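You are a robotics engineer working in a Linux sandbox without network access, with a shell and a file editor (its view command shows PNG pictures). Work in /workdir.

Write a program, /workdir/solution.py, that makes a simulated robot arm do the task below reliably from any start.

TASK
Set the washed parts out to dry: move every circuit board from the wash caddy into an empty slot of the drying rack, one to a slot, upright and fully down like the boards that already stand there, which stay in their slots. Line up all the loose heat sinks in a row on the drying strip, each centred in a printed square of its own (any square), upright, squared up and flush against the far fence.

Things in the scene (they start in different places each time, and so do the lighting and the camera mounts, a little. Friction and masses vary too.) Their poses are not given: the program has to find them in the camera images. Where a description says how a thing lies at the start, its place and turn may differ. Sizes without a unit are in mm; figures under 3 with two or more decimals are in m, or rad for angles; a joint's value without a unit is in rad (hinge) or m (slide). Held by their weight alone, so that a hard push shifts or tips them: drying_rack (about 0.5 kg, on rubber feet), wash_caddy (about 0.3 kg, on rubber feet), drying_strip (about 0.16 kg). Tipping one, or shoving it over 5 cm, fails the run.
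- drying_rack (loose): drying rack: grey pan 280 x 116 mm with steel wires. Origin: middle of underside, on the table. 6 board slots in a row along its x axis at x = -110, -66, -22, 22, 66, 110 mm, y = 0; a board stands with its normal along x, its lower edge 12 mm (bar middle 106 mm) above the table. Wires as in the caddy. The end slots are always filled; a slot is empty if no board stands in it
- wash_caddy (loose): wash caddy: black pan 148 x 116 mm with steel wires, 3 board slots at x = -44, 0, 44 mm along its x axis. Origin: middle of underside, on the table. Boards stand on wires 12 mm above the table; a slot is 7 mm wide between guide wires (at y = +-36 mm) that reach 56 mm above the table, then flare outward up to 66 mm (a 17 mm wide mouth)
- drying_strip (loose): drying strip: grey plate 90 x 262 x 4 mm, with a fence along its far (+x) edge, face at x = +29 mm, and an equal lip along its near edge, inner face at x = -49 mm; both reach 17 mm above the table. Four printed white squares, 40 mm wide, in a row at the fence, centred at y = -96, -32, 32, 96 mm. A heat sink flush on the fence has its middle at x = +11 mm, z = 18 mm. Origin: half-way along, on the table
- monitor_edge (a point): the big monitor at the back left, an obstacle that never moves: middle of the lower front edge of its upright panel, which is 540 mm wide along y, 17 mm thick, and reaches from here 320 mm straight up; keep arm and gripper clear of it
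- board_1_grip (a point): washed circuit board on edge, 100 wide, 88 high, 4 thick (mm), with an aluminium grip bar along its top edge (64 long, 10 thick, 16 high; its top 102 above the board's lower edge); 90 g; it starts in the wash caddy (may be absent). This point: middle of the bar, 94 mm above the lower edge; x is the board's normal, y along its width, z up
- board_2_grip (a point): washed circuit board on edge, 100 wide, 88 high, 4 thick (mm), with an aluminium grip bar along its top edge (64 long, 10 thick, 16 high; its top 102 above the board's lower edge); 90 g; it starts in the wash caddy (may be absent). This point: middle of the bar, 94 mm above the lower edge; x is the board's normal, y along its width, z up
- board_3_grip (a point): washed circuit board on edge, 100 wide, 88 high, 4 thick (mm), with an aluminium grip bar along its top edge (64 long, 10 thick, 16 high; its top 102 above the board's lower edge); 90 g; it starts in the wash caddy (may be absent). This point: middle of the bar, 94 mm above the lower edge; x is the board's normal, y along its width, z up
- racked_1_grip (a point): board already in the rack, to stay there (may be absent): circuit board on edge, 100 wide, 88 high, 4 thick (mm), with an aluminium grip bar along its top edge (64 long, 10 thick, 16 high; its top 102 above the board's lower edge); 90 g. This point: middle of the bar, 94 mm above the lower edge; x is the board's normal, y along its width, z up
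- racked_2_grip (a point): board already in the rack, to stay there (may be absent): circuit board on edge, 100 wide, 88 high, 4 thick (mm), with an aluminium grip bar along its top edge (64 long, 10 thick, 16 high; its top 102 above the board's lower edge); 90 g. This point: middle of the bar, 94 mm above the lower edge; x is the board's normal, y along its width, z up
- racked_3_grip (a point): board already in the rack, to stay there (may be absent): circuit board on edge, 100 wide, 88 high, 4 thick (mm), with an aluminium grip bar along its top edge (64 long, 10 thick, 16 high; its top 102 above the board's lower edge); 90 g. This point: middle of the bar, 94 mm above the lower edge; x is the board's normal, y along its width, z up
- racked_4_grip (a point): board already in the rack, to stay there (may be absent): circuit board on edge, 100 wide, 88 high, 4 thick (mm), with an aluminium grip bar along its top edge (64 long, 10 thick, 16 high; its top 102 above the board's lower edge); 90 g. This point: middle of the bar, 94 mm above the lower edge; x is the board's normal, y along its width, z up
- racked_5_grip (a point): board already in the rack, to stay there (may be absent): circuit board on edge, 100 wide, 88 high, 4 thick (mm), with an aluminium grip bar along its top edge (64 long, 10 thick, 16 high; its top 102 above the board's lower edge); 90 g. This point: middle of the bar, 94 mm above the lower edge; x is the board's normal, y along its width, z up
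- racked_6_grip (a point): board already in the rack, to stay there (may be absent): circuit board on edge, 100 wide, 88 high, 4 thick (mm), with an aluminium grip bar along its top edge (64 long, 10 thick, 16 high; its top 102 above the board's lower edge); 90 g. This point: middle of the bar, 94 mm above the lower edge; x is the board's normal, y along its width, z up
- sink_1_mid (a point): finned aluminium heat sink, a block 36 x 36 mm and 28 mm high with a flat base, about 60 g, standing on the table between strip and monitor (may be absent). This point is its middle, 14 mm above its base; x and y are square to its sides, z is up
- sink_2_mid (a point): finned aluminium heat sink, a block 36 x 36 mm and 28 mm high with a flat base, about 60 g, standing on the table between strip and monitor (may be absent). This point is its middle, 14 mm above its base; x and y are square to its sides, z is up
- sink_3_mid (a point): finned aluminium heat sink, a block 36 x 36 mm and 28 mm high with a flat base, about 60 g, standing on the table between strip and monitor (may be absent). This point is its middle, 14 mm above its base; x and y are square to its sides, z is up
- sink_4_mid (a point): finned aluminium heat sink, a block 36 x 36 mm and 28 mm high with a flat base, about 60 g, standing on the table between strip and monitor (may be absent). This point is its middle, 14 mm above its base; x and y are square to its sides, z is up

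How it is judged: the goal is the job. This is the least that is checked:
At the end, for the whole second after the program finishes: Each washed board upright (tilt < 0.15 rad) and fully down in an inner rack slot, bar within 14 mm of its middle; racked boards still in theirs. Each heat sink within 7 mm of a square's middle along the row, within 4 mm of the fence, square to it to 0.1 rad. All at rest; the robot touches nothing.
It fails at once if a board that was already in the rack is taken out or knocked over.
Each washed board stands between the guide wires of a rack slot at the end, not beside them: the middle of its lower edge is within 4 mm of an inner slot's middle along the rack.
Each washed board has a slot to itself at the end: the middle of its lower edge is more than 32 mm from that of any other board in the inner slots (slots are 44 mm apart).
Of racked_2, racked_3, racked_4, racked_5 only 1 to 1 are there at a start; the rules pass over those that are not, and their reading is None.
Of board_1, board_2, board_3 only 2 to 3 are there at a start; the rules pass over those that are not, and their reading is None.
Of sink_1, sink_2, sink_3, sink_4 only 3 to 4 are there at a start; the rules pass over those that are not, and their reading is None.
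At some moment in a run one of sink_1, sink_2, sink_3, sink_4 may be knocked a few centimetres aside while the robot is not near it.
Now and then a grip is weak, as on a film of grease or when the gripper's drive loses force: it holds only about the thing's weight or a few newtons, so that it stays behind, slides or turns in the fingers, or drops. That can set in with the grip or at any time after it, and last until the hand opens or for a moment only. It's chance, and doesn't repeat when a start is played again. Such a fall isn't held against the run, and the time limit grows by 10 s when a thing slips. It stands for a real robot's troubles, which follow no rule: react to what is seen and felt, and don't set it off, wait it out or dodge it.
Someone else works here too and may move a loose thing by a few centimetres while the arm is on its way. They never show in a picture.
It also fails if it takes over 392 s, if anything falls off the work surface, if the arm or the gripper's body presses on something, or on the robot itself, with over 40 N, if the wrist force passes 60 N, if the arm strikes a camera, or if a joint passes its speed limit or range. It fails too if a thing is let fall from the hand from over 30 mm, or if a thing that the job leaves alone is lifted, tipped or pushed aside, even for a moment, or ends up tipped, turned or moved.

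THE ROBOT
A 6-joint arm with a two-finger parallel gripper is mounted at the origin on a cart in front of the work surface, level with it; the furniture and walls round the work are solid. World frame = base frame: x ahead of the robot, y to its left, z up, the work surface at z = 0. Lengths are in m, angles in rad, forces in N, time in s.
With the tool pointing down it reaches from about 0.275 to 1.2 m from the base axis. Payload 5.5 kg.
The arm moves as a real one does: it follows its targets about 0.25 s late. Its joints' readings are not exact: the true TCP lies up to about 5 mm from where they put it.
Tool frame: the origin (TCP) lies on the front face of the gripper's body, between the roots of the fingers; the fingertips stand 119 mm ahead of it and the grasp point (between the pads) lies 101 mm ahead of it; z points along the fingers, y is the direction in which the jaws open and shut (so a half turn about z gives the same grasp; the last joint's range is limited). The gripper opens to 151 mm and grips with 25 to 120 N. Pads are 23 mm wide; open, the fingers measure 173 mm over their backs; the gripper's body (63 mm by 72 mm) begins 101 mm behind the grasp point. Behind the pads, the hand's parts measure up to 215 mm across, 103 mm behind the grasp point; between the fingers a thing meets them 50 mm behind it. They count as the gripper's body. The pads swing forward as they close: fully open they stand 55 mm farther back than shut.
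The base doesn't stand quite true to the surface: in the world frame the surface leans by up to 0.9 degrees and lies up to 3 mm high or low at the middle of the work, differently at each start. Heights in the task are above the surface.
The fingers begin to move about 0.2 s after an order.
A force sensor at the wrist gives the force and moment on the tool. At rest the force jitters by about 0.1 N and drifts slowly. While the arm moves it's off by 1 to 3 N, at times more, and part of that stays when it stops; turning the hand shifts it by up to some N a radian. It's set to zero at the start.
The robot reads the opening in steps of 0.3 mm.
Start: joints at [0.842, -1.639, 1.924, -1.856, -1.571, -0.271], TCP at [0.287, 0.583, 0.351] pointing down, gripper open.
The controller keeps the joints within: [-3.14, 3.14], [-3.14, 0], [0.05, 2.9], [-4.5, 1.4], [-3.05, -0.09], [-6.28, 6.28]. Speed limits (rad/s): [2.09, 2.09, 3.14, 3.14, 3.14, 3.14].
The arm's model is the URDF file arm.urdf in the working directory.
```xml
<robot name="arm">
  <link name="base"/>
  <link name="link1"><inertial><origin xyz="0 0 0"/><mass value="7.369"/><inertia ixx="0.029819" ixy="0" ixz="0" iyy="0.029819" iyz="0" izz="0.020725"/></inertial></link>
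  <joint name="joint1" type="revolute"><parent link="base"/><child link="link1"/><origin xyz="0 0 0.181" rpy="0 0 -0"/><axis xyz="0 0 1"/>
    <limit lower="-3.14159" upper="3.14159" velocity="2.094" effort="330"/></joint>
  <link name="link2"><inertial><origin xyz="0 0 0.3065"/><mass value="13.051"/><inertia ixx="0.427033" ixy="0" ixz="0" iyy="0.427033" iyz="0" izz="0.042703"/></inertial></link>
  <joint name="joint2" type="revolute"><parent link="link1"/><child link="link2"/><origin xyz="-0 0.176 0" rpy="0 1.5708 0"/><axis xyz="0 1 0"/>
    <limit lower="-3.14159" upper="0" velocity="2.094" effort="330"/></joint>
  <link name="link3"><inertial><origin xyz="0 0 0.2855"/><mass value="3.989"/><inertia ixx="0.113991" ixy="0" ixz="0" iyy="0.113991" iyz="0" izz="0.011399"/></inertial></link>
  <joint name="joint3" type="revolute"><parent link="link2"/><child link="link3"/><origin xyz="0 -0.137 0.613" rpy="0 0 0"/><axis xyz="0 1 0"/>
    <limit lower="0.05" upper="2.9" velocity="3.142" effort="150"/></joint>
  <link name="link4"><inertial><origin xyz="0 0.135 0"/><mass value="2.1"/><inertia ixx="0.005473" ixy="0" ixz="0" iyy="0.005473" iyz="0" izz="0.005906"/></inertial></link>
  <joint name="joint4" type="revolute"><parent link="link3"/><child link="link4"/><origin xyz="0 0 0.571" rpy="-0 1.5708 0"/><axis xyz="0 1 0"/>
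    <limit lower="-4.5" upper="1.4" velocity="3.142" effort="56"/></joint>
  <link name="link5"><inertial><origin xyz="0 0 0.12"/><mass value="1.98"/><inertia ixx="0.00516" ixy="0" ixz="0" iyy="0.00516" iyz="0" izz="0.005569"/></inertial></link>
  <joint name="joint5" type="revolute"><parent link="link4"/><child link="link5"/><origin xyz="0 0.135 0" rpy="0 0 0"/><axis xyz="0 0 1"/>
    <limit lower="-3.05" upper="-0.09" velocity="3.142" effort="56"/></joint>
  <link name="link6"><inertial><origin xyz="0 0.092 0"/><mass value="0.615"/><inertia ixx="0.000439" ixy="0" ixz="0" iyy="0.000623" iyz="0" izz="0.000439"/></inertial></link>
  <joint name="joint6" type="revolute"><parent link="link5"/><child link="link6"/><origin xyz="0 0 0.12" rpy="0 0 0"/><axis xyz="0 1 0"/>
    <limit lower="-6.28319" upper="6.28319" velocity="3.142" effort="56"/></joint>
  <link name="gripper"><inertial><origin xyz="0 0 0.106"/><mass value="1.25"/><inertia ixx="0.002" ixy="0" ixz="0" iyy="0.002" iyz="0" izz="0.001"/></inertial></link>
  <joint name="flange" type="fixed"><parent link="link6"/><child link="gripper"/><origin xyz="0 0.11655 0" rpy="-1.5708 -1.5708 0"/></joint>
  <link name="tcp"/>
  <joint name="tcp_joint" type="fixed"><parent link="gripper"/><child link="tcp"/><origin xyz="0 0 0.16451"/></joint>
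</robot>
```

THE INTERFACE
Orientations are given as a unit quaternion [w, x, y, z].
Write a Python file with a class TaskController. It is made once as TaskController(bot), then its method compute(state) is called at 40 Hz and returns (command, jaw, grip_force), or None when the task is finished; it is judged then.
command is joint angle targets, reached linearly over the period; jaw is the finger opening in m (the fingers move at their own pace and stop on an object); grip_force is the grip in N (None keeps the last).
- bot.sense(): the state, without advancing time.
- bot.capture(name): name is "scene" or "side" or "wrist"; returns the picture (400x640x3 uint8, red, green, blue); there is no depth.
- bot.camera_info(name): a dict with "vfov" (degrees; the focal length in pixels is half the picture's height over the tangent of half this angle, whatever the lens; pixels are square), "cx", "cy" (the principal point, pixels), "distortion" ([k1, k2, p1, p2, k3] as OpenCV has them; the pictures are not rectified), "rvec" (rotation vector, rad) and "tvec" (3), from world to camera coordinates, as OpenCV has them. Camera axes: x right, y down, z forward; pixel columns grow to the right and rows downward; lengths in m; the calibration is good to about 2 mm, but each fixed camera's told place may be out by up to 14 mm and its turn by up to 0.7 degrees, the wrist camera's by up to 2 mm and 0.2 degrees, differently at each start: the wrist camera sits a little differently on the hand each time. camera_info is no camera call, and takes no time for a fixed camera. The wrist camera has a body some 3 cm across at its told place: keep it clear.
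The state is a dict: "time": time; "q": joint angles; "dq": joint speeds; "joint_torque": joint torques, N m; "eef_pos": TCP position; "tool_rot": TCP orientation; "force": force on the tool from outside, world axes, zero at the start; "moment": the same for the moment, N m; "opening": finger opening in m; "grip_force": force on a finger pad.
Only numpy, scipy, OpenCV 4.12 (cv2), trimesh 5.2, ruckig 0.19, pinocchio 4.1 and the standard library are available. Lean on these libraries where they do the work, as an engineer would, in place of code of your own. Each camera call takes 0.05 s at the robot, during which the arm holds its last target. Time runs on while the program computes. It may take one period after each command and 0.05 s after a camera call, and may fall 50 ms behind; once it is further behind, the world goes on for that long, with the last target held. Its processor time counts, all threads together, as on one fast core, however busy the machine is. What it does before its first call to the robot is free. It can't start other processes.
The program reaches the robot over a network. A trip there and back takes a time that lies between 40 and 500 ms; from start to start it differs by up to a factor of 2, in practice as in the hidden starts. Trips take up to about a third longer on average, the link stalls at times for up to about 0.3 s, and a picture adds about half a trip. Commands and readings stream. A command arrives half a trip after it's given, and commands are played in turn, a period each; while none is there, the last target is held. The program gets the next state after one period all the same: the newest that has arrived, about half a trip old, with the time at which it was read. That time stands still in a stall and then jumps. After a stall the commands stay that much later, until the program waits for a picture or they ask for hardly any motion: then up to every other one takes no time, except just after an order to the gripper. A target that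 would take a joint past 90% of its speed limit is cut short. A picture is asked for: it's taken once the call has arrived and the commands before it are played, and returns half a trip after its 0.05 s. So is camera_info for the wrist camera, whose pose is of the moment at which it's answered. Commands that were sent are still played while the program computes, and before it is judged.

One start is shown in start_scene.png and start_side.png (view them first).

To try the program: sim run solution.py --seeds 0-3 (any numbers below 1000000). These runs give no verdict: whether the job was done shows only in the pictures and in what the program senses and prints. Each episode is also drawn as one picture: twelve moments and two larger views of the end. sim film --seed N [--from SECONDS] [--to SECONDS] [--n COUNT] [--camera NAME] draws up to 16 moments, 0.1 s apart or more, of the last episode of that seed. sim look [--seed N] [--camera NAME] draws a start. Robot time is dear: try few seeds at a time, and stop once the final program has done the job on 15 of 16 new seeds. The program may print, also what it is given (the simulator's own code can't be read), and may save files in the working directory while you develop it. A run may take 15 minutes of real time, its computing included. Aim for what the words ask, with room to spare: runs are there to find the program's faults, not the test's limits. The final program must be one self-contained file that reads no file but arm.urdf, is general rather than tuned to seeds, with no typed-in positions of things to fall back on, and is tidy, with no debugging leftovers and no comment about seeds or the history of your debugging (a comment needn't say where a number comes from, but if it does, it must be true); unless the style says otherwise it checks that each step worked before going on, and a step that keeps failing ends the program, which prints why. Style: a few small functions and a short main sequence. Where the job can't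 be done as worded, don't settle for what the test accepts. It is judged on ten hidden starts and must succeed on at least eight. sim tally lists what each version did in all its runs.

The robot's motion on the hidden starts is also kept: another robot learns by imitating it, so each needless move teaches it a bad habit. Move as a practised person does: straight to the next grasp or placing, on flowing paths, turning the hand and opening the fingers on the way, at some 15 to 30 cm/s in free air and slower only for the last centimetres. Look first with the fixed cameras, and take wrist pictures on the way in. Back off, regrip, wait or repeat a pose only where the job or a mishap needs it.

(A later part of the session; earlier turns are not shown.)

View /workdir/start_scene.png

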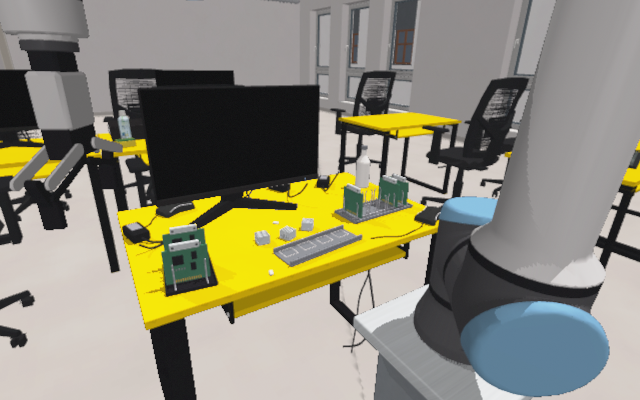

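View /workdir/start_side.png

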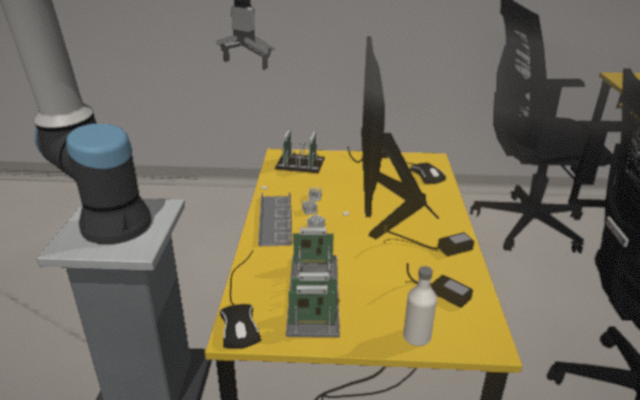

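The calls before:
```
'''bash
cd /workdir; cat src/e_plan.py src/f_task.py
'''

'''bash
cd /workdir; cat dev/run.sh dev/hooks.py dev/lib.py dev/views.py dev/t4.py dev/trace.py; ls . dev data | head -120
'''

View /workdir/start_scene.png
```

```text


# ---------------------------------------------------------------- choosing grips and routes

Grip = namedtuple("Grip", "tool width opening force cost")      # tool: its pose in the thing's frame
Kind = namedtuple("Kind", "name shape block twins grips rests")  # twins: turns that change nothing


def make_grip(frame, width, slack, cost, force=25.0):
    """A grip from above the origin of `frame`, with the jaws along its y."""
    return Grip(frame @ DOWN @ inv(GRASP) @ pose(z=pad_retreat(width)), width, width + slack, force, cost)


def sink_grips():
    """Across two sides: best straight down and deep, else narrower, shallower, pitched or skew."""
    for turn, (pitch, pitch_cost), (depth, depth_cost), (slack, skew, slack_cost) in itertools.product(
            np.arange(4) * QUARTER,
            ((0, 0), (0.35, 3), (-0.35, 3), (0.785, 6), (-0.785, 6), (QUARTER, 8), (-QUARTER, 8),
             (2.356, 9), (-2.356, 9), (np.pi, 9)),
            ((0.0095, 0), (0.015, 1), (0.0205, 2)),
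            ((0.014, 0, 0), (0.008, 0, 1), (0.02, 0.3, 12), (0.02, -0.3, 12))):
        if not (skew and pitch):
            yield make_grip(pose(rz=turn + skew) @ pose(ry=pitch) @ pose(z=depth), 0.036, slack,
                            pitch_cost + depth_cost + slack_cost)


def board_grips():
    """Across the bar; for a board that lies, by the bar's ends or by the board's own edges."""
    for turn, flip in itertools.product((0, np.pi), (0, np.pi)):
        face, half_turn = pose(rz=turn), pose(rz=flip)
        for pitch in (0, 0.35, 0.7):
            yield make_grip(face @ pose(rx=pitch) @ pose(rz=QUARTER) @ half_turn, 0.01, 0.016, 8 * pitch)
        for pitch, x, z, width, cost in ((0.785, -0.003, 0.0025, 0.064, 6), (QUARTER, -0.003, 0.019, 0.064, 8),
                                         (QUARTER, -0.002, -0.02, 0.1, 10), (QUARTER, -0.0015, -0.05, 0.1, 11)):
            low_corner = pose(x, 0, z, ry=pitch)
            yield make_grip(face @ low_corner @ pose(0.0115, 0, TIP) @ half_turn, width, 0.012, cost, 50.0)


BOARDS = Kind("board", BOARD, BOARD, [pose(), pose(rz=np.pi)], sorted(board_grips(), key=lambda g: g.cost),
              [BOARD_FLAT, pose(rz=np.pi) @ BOARD_FLAT])
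SINKS = Kind("heat sink", SINK, SINK_BLOCK, [pose(rz=i * QUARTER) for i in range(4)],
             sorted(sink_grips(), key=lambda g: g.cost),
             [SINK_RESTS[0], SINK_RESTS[1], pose(rz=np.pi) @ SINK_RESTS[1], SINK_RESTS[3]])


def awkwardness(world, grip, tool, obstacles):
    """The cost of gripping or letting go at a tool pose; infinite if the hand has no room there."""
    if tool[2, 2] > -0.6:
        return np.inf
    wrist, state = apply(tool, (0, 0, -0.28)), hand_state(tool)
    lean = np.linalg.norm(state[3:5])
    if (abs(state[5] - np.pi) > 2.2 or np.linalg.norm(wrist[:2]) < 0.33
            or lean > 0.2 and wrist[0] > world.monitor[0, 3] - 0.06):
        return np.inf
    hand = fingers(grip.opening) + HAND_BODY
    room = gap(placed(hand + fingers(grip.width)[:2], tool) + placed(hand[:2], raised(tool, 0.025)), obstacles)
    return np.inf if room < 0.0012 else 2 * lean + 0.5 * abs(state[5] - np.pi) + 1500 * max(0.005 - room, 0)


def best_twin(world, kind, grip, goal, obstacles, hold=None):
    """Cost and tool pose for putting a thing at `goal`, turned whichever way suits the hand best."""
    tools = [goal @ twin @ (grip.tool if hold is None else inv(hold)) for twin in kind.twins]
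    return min(((awkwardness(world, grip, T, obstacles), T) for T in tools), key=lambda r: r[0])


def choose_grip(world, kind, thing, goal, hand, must_see=False):
    """The best grip with which a thing can be both taken and put at `goal`, or None."""
    here, there = world.obstacles(thing, thing), world.obstacles(goal, thing)
    best, choice = np.inf, None
    for grip in kind.grips:
        if grip.cost >= best:
            break
        cost = grip.cost + awkwardness(world, grip, thing @ grip.tool, here)
        if cost < best:
            more, tool = best_twin(world, kind, grip, goal, there)
            cost += more + 0.2 * abs(hand_state(thing @ grip.tool)[5] - hand_state(hand)[5])
            if cost < best and not (must_see and tool[2, 0] < -0.3):
                best, choice = cost, grip
    return choice


def choose_rest(world, kind, thing, view):
    """A grip, and a pose on the open table from which a fallen thing is easier to deal with."""
    obstacles = world.obstacles(thing, thing)[:-1]
    spots = sorted((world.on_table(pose(*thing[:3, 3] + step)) for step in grid(*[steps(0.15, 0.025)] * 2, [0])),
                   key=lambda T: apart(T, thing))
    for rest in kind.rests:
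        free = (T @ rest for T in spots if view.contains(view.project(corners(placed(kind.block, T @ rest)))).all()
                and gap(placed(kind.block, T @ rest), obstacles) > 0.022 and T[0, 3] < world.monitor[0, 3] - 0.09)
        for goal in itertools.islice(free, 0, 12, 3):
            grip = choose_grip(world, kind, thing, goal, thing @ DOWN)
            if grip and (kind is SINKS or any(
                    g.width > 0.02 and g.cost < 8 and (goal @ g.tool)[2, 0] < 0
                    and awkwardness(world, g, goal @ g.tool, obstacles) < np.inf for g in kind.grips)):
                return grip, goal
    return None


def route(arm, world, goal):
    """Legs to a tool pose by the lowest way on which hand and load clear everything."""
    start = arm.way_out[-1][0] if arm.way_out else arm.tool
    body = fingers(arm.grip.width if arm.grip else arm.jaw) + HAND_BODY + arm.load
    obstacles = [b for b in world.obstacles(goal) if b.material != HIDDEN]
    for height in (0.0, 0.05, 0.09, 0.135, 0.17):
        ends = [raised(T, max(0, world.on_table(T)[2, 3] + height - lowest(placed(body, T)))) for T in (start, goal)]
        states = np.linspace(*map(hand_state, ends), 4 + int(apart(*ends) / 0.03))
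        room = [gap(placed(body, tool_at(state)), obstacles) for state in states]
        if min(room[1:-1]) > 0.012 and min(room) > 0.004:
            break
    note("route", height, min(room))
    return [(ends[0], FAST), (ends[1], FAST), (goal, FAST)]


def overhead(world, place, height, turn=np.pi):
    """A tool pose for a picture, with the fingertips at a height above the table and clear of the monitor."""
    x, y, z = world.on_table(place)[:3, 3]
    return tool_at((min(x, world.monitor[0, 3] - 0.075), y, z + height + TIP, 0, 0, turn))


# ---------------------------------------------------------------- steps

LOOK_HEIGHT = 0.135     # fingertips above the table for a picture of things that lie on it
MAX_MISHAPS = 10


def travel(arm, world, goal):
    """Go to a tool pose in one flowing move, minding the load."""
    yield from arm.move(route(arm, world, goal), arm.dropped)
    mind_load(arm, world)


def mind_load(arm, world):
    if arm.dropped():
        world.lost_at, kind = arm.forward(arm.state["q"]) @ GRASP, arm.kind
        arm.grip, arm.load, arm.way_out = None, [], [(raised(arm.tool, 0.03), BRISK)]
        if kind is SINKS:
            world.sinks.append(raised(world.floor(world.lost_at), 0.014))
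        raise Mishap(f"a {kind.name} slipped out of the fingers")


def look_at(arm, world, goal):
    yield from travel(arm, world, goal)
    view = yield from arm.look()
    mind_load(arm, world)
    return view


def pick(arm, world, kind, thing, grip):
    """Come down on a thing, close the fingers, and check that they hold it."""
    tool, arm.jaw = thing @ grip.tool, grip.opening
    above = raised(tool, 0.045)
    if arm.state["opening"] < grip.width:
        yield from arm.hold(1.0, lambda: arm.state["opening"] > grip.width - 0.03)
    legs = route(arm, world, above) + [(raised(tool, 0.012), BRISK), (tool, SLOW)]
    arrived = yield from arm.move(legs, arm.touch())
    holding = arrived and (yield from arm.close(grip.width, grip.force))
    note("grip", arrived, holding, grip.cost, arm.state["opening"], arm.state["force"], tool)
    arm.way_out = [(raised(arm.tool, 0.045), BRISK)]
    if not holding:
        yield from arm.open(grip.opening)
        raise Mishap(f"the fingers did not get a firm hold of a {kind.name}")
    hold = inv(tool) @ thing
    hold = pose(*hold[:3, 3]) @ pose(rz=round_off(hold)) @ pose(*-hold[:3, 3]) @ hold
    arm.kind, arm.grip, arm.load = kind, grip._replace(tool=inv(hold)), placed(kind.block, hold)
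    world.sinks, world.fallen = ([T for T in things if T is not thing] for things in (world.sinks, world.fallen))
    world.checked.discard("strip")


def round_off(hold):
    """The turn about the tool's axis by which closing pads square up a thing."""
    normal = hold[:3, np.abs(hold[1, :3]).argmax()]
    return np.arctan(normal[0] / normal[1])


def see_load(arm, view, others):
    """Where the load really is in the tool frame, and whether it has slipped."""
    expected = inv(GRASP) @ inv(arm.grip.tool)
    shift, slipped = fit_held(view, placed(arm.kind.shape, expected), arm.tool @ GRASP, others)
    hold = GRASP @ shift @ expected
    arm.load = placed(arm.kind.block, hold)
    view.hand += blinds(placed(arm.load, arm.tool), 0.002)
    if arm.kind is BOARDS and not slipped:      # the pads centre a board, so the rest is the camera's error
        arm.mount = pose(y=-0.7 * shift[1, 3]) @ arm.mount
    return hold, slipped


def put_down(arm, world, legs):
    """Follow the last legs of a placing, stopping at a touch; let go and prepare the way out."""
    touch, final = arm.touch(), legs[-1][0]
    arrived = yield from arm.move(legs, touch)
    note("put", arrived, arm.state["force"], arm.state["opening"], arm.state["grip_force"])
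    yield from probe(arm)
    mind_load(arm, world)
    if not arrived and arm.state["eef_pos"][2] - final[2, 3] > 0.02:
        arm.way_out = [(raised(arm.tool, 0.05), BRISK)]
        raise Mishap(f"a {arm.kind.name} met something on its way down")
    yield from arm.open(arm.grip.opening)
    arm.way_out = [(raised(arm.tool, 0.04), BRISK)]


def set_aside(arm, world, goal):
    """Put the load down on the table."""
    kind, grip = arm.kind, arm.grip
    _, tool = best_twin(world, kind, grip, goal, world.obstacles(goal))
    yield from put_down(arm, world, route(arm, world, raised(tool, 0.045))
                        + [(raised(tool, 0.015), BRISK), (raised(tool, 0.002), SLOW)])
    (world.sinks if kind is SINKS else world.fallen).append(tool @ inv(grip.tool))


def free_slot(world):
    """The empty slot nearest to the caddy's side."""
    rack = world.rack
    empty = [rack.slot(i) for i in range(1, 5) if i not in rack.boards]
    if not empty:
        raise Failure("no slot of the rack is empty")
    return max(empty, key=lambda T: apart(T, world.caddy.pose))


def fetch_board(arm, world):
    """Take a board out of the caddy."""
    caddy, upright = world.caddy, [g for g in BOARDS.grips if g.cost == 0]

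    def grip_on(board):
        return min(upright, key=lambda g: abs(hand_state(board @ g.tool)[5] - 0.75 * np.pi))

    slot = caddy.slot(min(caddy.boards, key=lambda i: abs(i - 1)))
    arm.jaw = upright[0].opening
    view = yield from look_at(arm, world, raised(slot @ grip_on(slot).tool, 0.065))
    world.see_holder(view, caddy)
    if world.board_count is None:
        world.see_sinks(view)
    world.board_count = max(world.board_count or 5, len(caddy.boards) + world.racked_count + len(world.fallen))
    if world.boards_missing() > 0 or not caddy.boards:
        return
    i = min(caddy.boards, key=lambda i: apart(caddy.slot(i), arm.tool))
    if i not in caddy.well_seen or apart(caddy.slot(i), arm.tool) > 0.06:
        if apart(caddy.slot(i), arm.tool) < 0.015:
            del caddy.boards[i]
        raise Mishap("a board in the caddy was not seen clearly")
    x, y, _, _, _, turn = offset(caddy.slot(i), caddy.boards[i])
    board = caddy.slot(i) @ pose(np.clip(x / 2, -0.0015, 0.0015), y, 0, rz=np.clip(turn / 2, -0.015, 0.015))
    del caddy.boards[i]
    try:
        yield from pick(arm, world, BOARDS, board, grip_on(board))
        yield from travel(arm, world, over_slot(arm, world))
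    except Mishap:
        if arm.grip is None and apart(arm.tool, board) < 0.05:
            caddy.boards[i] = board
        raise


def over_slot(arm, world):
    slot = free_slot(world)
    return raised(best_twin(world, BOARDS, arm.grip, slot, world.obstacles(slot))[1], 0.125)


def rack_board(arm, world):
    """Stand the held board in an empty slot."""
    rack = world.rack
    world.checked.discard("rack")
    view = yield from look_at(arm, world, over_slot(arm, world))
    hold, slipped = see_load(arm, view, rack.boxes())
    world.see_holder(view, rack)
    if len(rack.boards) < world.racked_count:       # then one of them is under the held board
        below = min(range(6), key=lambda i: apart(rack.slot(i), arm.tool @ hold))
        if below in rack.boards or len(rack.boards) < world.racked_count - 1:
            raise Mishap("not all the boards in the rack were seen")
        rack.boards[below] = rack.slot(below)
    slot = free_slot(world)
    cost, tool = best_twin(world, BOARDS, arm.grip, slot, world.obstacles(slot), hold)
    if cost == np.inf:
        raise Mishap("the hand has no room to stand the board in the rack")
    above = max(0.112, (arm.tool @ hold)[2, 3] - slot[2, 3] - 0.012)
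    tool = raised(tool, 0.002 if arm.grip.cost == 0 and not slipped else 0.007)
    arm.way_out = [(raised(tool, above), BRISK)]
    i = min(range(6), key=lambda i: apart(rack.slot(i), slot))
    yield from put_down(arm, world, [(raised(tool, 0.065), BRISK), (raised(tool, 0.012), GENTLE), (tool, SLOW)])
    rack.boards[i], world.racked_count, world.lost_at = slot, world.racked_count + 1, slot


def check_rack(arm, world):
    """On leaving the rack, see that every board stands in its slot."""
    rack = world.rack
    turn = hand_state(rack.pose @ pose(rz=QUARTER) @ DOWN)[5] % np.pi + QUARTER
    place = pose(*0.85 * rack.pose[:3, 3] + 0.15 * world.strip.pose[:3, 3])
    arm.jaw = SINKS.grips[0].opening
    view = yield from look_at(arm, world, overhead(world, place, 0.2))
    world.see_holder(view, rack)
    world.see_sinks(view)
    world.racked_count = len(rack.boards)
    world.checked.add("rack")


def hunt_board(arm, world):
    """Look for a lost board: where it slipped, then all along its way."""
    for place in (world.lost_at, world.strip.pose @ pose(0.08), world.caddy.pose, world.rack.pose):
        view = yield from look_at(arm, world, overhead(world, pose(0.02) @ place, 0.24))
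        world.see_surroundings(view)
        for holder in (world.caddy, world.rack):
            if view.contains(view.project(corners(placed(holder.shape, holder.pose)))).all():
                world.see_holder(view, holder)
        world.racked_count = len(world.rack.boards)
        world.see_fallen(view)
        if world.boards_missing() <= 0:
            return
    raise Mishap("a lost board was not found")


def fetch_fallen_board(arm, world):
    """Take up a fallen board; if it cannot go straight to the rack, lay it down the right way first."""
    middle = world.fallen[0] @ pose(z=-0.045)
    arm.jaw = 0.076
    view = yield from look_at(arm, world, overhead(world, pose(0.02) @ middle, 0.19))
    world.see_surroundings(view)
    world.see_fallen(view)
    if not world.fallen:
        raise Mishap("the fallen board is not where it was")
    world.see_sinks(view)
    world.see_clutter(view)
    board = world.fallen[0]
    grip, rest = choose_grip(world, BOARDS, board, free_slot(world), arm.tool, must_see=True), None
    if not grip:
        grip, rest = choose_rest(world, BOARDS, board, view) or (None, None)
    if not grip:
        world.checked.add("fallen")
        raise Mishap("the fingers have no room round the fallen board")
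    yield from pick(arm, world, BOARDS, board, grip)
    if rest is not None:
        yield from set_aside(arm, world, rest)


def free_square(world, sink=None):
    """The first square of the row that has room for a heat sink, or None."""
    others = placed(SINK_BLOCK, *(T for T in world.sinks if T is not sink)) + placed(BOARD, *world.fallen)
    squares = [world.strip.pose @ T for T in SQUARES]
    room = [box(HIDDEN, (-22, 18), (-40, 40), (-14, 14))]
    return next((T for T in squares if not others or gap(placed(room, T), others) > 0), None)


def choose_sink(world, sinks, hand):
    """The next of these heat sinks that can go straight to a square, and the grip for it."""
    for sink in sorted(sinks, key=lambda T: (not world.on_strip(T), T[1, 3])):
        square = free_square(world, sink)
        grip = square is not None and choose_grip(world, SINKS, sink, square, hand)
        if grip:
            return sink, grip
    return None, None


def fetch_sink(arm, world):
    """Take up a heat sink that is out of line; if it has fallen over, stand it up first."""
    loose = [T for T in world.sinks if not world.lined_up(T)]
    sink, grip = choose_sink(world, loose, arm.tool)
    sink, turn = (sink, hand_state(sink @ grip.tool)[5]) if grip else (loose[0], np.pi)
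    arm.jaw = SINKS.grips[0].opening
    view = yield from look_at(arm, world, overhead(world, sink, LOOK_HEIGHT, turn))
    world.see_surroundings(view)
    near = [T for T in world.see_sinks(view) if not world.lined_up(T) and apart(T, arm.tool) < 0.07]
    world.see_clutter(view)
    if not near:
        raise Mishap("a heat sink is not where it was")
    near.sort(key=lambda T: apart(T, arm.tool))
    (sink, grip), rest = choose_sink(world, near[:1], arm.tool), None
    if not grip:
        sink = near[0]
        grip, rest = choose_rest(world, SINKS, sink, view) or (None, None)
    if not grip:
        world.sinks.sort(key=lambda T: T is sink)
        raise Mishap("the fingers have no room round a heat sink")
    world.taken_from = sink
    yield from pick(arm, world, SINKS, sink, grip)
    if rest is not None:
        yield from set_aside(arm, world, rest)


def line_up_sink(arm, world):
    """Set the held heat sink down in a free square, against the fence."""
    square = free_square(world)
    if square is not None:
        _, tool = best_twin(world, SINKS, arm.grip, square, world.obstacles(square))
        view = yield from look_at(arm, world, raised(tool, 0.05))
        hold, slipped = see_load(arm, view, world.strip.boxes())
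        world.see_strip(view)
        square = free_square(world)
    if square is None:
        yield from set_aside(arm, world, world.taken_from)
        return
    cost, tool = best_twin(world, SINKS, arm.grip, square, world.obstacles(square), hold)
    if cost == np.inf:      # it has turned too far in the fingers: let it settle short of the fence
        tool = pose(*(square @ pose(-0.018))[:3, 3] - (arm.tool @ hold)[:3, 3]) @ arm.tool
        tool = raised(tool, square[2, 3] - 0.014 - min(lowest(placed(arm.load + fingers(0.036), tool)), np.inf))
    up = 0.004 if slipped else 0.0015
    legs = [(square @ pose(x, 0, z) @ inv(square) @ tool, speed) for x, z, speed in
            ((-0.004, 0.04, BRISK), (-0.004, 0.013, BRISK), (-0.0025, up + 0.001, SLOW), (0.0006, up, SLOW / 2))]
    yield from put_down(arm, world, legs)
    world.sinks.append(tool @ hold if cost < np.inf else square @ pose(-0.018))


def check_strip(arm, world):
    """Rise above the strip and see that the row is complete; if not, look over the table."""
    strip = world.strip
    view = yield from look_at(arm, world, overhead(world, strip.pose @ pose(0.025), 0.17, np.pi + heading(strip.pose)))
    world.see_strip(view)
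    for place in (0.0, 0.17, -0.17):
        if len(world.sinks) < world.sink_count:
            world.see_sinks((yield from look_at(arm, world, overhead(world, strip.pose @ pose(0.15, place), 0.2))))
    if len(world.sinks) < world.sink_count:
        print(f"Only {len(world.sinks)} of {world.sink_count} heat sinks were found.")
    world.checked.add("strip")


def next_step(arm, world):
    """What to do next, given what is known; None when the job is done."""
    loose = any(not world.lined_up(T) for T in world.sinks)
    if arm.grip:
        return rack_board if arm.kind is BOARDS else line_up_sink
    if world.boards_missing() > 0:
        return hunt_board
    if world.fallen and not (loose and "fallen" in world.checked):
        return fetch_fallen_board
    if world.caddy.boards:
        return fetch_board
    if "rack" not in world.checked:
        return check_rack
    if loose:
        return fetch_sink
    return None if "strip" in world.checked else check_strip


def job(arm):
    world, mishaps = World(arm.look_from("scene"), arm.look_from("side")), 0
    note("world", world.caddy.pose, world.rack.pose, list(world.rack.boards), world.strip.pose, world.monitor, *world.sinks)
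    while step := next_step(arm, world):
        note("STEP", step.__name__)
        try:
            yield from step(arm, world)
        except Mishap as mishap:
            mishaps += 1
            print(f"{arm.state['time']:.1f} s: {mishap}")
            note("MISHAP", mishap)
            if mishaps > MAX_MISHAPS:
                raise Failure(f"too many mishaps, the last being that {mishap}")
    print(f"Done: {len(world.rack.boards)} boards in the rack, {len(world.sinks)} heat sinks in line.")


class TaskController:
    def __init__(self, bot):
        self.arm = Arm(bot)
        self.steps = job(self.arm)

    def compute(self, state):
        self.arm.state = state
        try:
            next(self.steps)
        except StopIteration:
            return None
        except Failure as reason:
            print("Stopped:", reason)
            return None
        return self.arm.command, self.arm.jaw, self.arm.force
```

```text
cd /workdir; sh dev/build.sh; sim run dev/devsol.py --seeds $1 > data/last.txt; cat data/last.txt >> data/all.txt; cat data/last.txt
if [ -n "$2" ]; then for t in $(grep TAG data/last.txt | awk '{print $2}'); do echo == $t; grep -E "$2" data/run_$t.txt; done; fi


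import warnings;warnings.simplefilter("ignore");import pickle, time, traceback, os
from scipy.spatial.transform import Rotation
np.set_printoptions(precision=3,suppress=True,linewidth=250,legacy='1.25')
NOW=[0]; LOG=[]; TAG='%d'%(time.time()*100%1e8); NV=[0]; PROBE=True
TXT=open('data/run_%s.txt'%TAG,'w',buffering=1); PK=open('data/run_%s.pks'%TAG,'wb',buffering=0); print('TAG',TAG)
def pv(T): return '[%.1f %.1f %.1f | %.3f %.3f %.3f]'%(*T[:3,3]*1000,*Rotation.from_matrix(T[:3,:3]).as_euler('xyz'))
def note(*a):
    TXT.write('%6.1f '%NOW[0]+' '.join(pv(x) if getattr(x,'shape',0)==(4,4) else '%.3f'%x if isinstance(x,float) else str(x) for x in a)+'\n')
def probe(arm):
    if not PROBE or arm.dropped(): return
    yield from arm.hold(0.6)
    f0, z0, hit = arm.state["force"][2], arm.tool[2,3], []
    def stop():
        if arm.state["force"][2]-f0>1.5: hit.append(z0-arm.state['eef_pos'][2])
        return bool(hit)
    yield from arm.move([(raised(arm.tool,-0.009), 0.0025)], stop)
    note("probe", arm.kind.name, hit and hit[0]*1000)
_vi=View.__init__
def _init(self,picture,info,camera,hand=()):
    pickle.dump(('v',(NOW[0],picture,info,camera,[tuple(b) for b in hand])),PK); note('VIEW',NV[0]); NV[0]+=1; _vi(self,picture,info,camera,hand)
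View.__init__=_init
_TC=TaskController
class TaskController(_TC):
    def compute(self,state):
        NOW[0]=state['time']
        try: out=_TC.compute(self,state)
        except Exception: note(traceback.format_exc()); print(traceback.format_exc()); out=None
        LOG.append((state,out))
        if out is None or len(LOG)>8: pickle.dump(('l',list(LOG)),PK); LOG.clear()
        return out
import warnings;warnings.simplefilter("ignore")
import os;os.system('sh /workdir/dev/build.sh')
from scipy.spatial.transform import Rotation
exec(open('dev/core.py').read());exec(open('dev/tools.py').read())
def pv(T): return '[%.1f %.1f %.1f | %.3f %.3f %.3f]'%(*T[:3,3]*1000,*Rotation.from_matrix(T[:3,:3]).as_euler('xyz'))
def note(*a): print(*(pv(x) if getattr(x,'shape',0)==(4,4) else '%.3f'%x if isinstance(x,float) else str(x) for x in a))
exec(open('dev/rec.py').read())
np.set_printoptions(legacy='1.25')
def mkview(r): return View(r[1],r[2],r[3],[Box(*b) for b in r[4]])
import pickle,sys,numpy as np,cv2
from rec import load;R=load(sys.argv[1]);ids=[int(a) for a in sys.argv[2:]] or range(len(R['views']))
ims=[R['views'][i][1].copy() for i in ids]
for i,im in zip(ids,ims):cv2.putText(im,str(i),(5,20),0,.7,(255,0,0),2)
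n=3 if len(ims)>4 else 2
while len(ims)%n: ims.append(ims[0]*0)
cv2.imwrite('data/v.png',np.vstack([np.hstack(ims[i:i+n]) for i in range(0,len(ims),n)])[...,::-1])
exec(open('dev/lib.py').read())
ims=[]
for f in sorted(glob.glob('data/p0_*')):
    d=pickle.load(open(f,'rb'));sc,si=[View(d[n],d[n+'_i'],camera_pose(d[n+'_i'])) for n in('scene','side')]
    t=time.process_time();w=World(sc,si);note(time.process_time()-t,w.caddy.pose,w.rack.pose,w.strip.pose,list(w.rack.boards),w.monitor,len(w.sinks))
    for v in (sc,): ims.append(draw(v,w.boxes())[280:640,220:940])
show(ims,3)
import pickle,sys,numpy as np
np.set_printoptions(precision=1,suppress=True,linewidth=200)
from rec import load;R=load(sys.argv[1]);k=int(sys.argv[4]) if len(sys.argv)>4 else 2
for st,o in R['log'][::k]:
    if float(sys.argv[2])<st['time']<float(sys.argv[3]): print('%.2f'%st['time'],st['eef_pos']*1000,st['force'],'open %.1f g %.1f'%(st['opening']*1000,st['grip_force']),o and (round(o[1],3),o[2]))
.:
arm.urdf
data
dev
pics
src
start_scene.png
start_side.png

data:
all.txt
last.txt
p0_01434857.pkl
p0_07801222.pkl
p0_08981918.pkl
p0_12199923.pkl
p0_14066731.pkl
p0_83349033.pkl
p0_89230194.pkl
p0_92519824.pkl
p0_94538871.pkl
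p0_96680341.pkl
p0_97728151.pkl
p0_99637792.pkl
p1.pkl
run_2236268.pkl
run_2236268.txt
run_2238023.pkl
run_2238023.txt
run_2238264.pkl
run_2238264.txt
run_2238653.pkl
run_2238653.txt
run_22449431.pks
run_22449431.txt
run_22449441.pks
run_22449441.txt
v.png
v1.png

dev:
a.py
build.sh
cal.py
cal2.py
core.py
devsol.py
held.py
hooks.py
lag.py
lib.py
mini.py
probe0.py
probe1.py
rec.py
replay.py
run.sh
t1.py
t2.py
t3.py
t4.py
tools.py
trace.py
views.py
```

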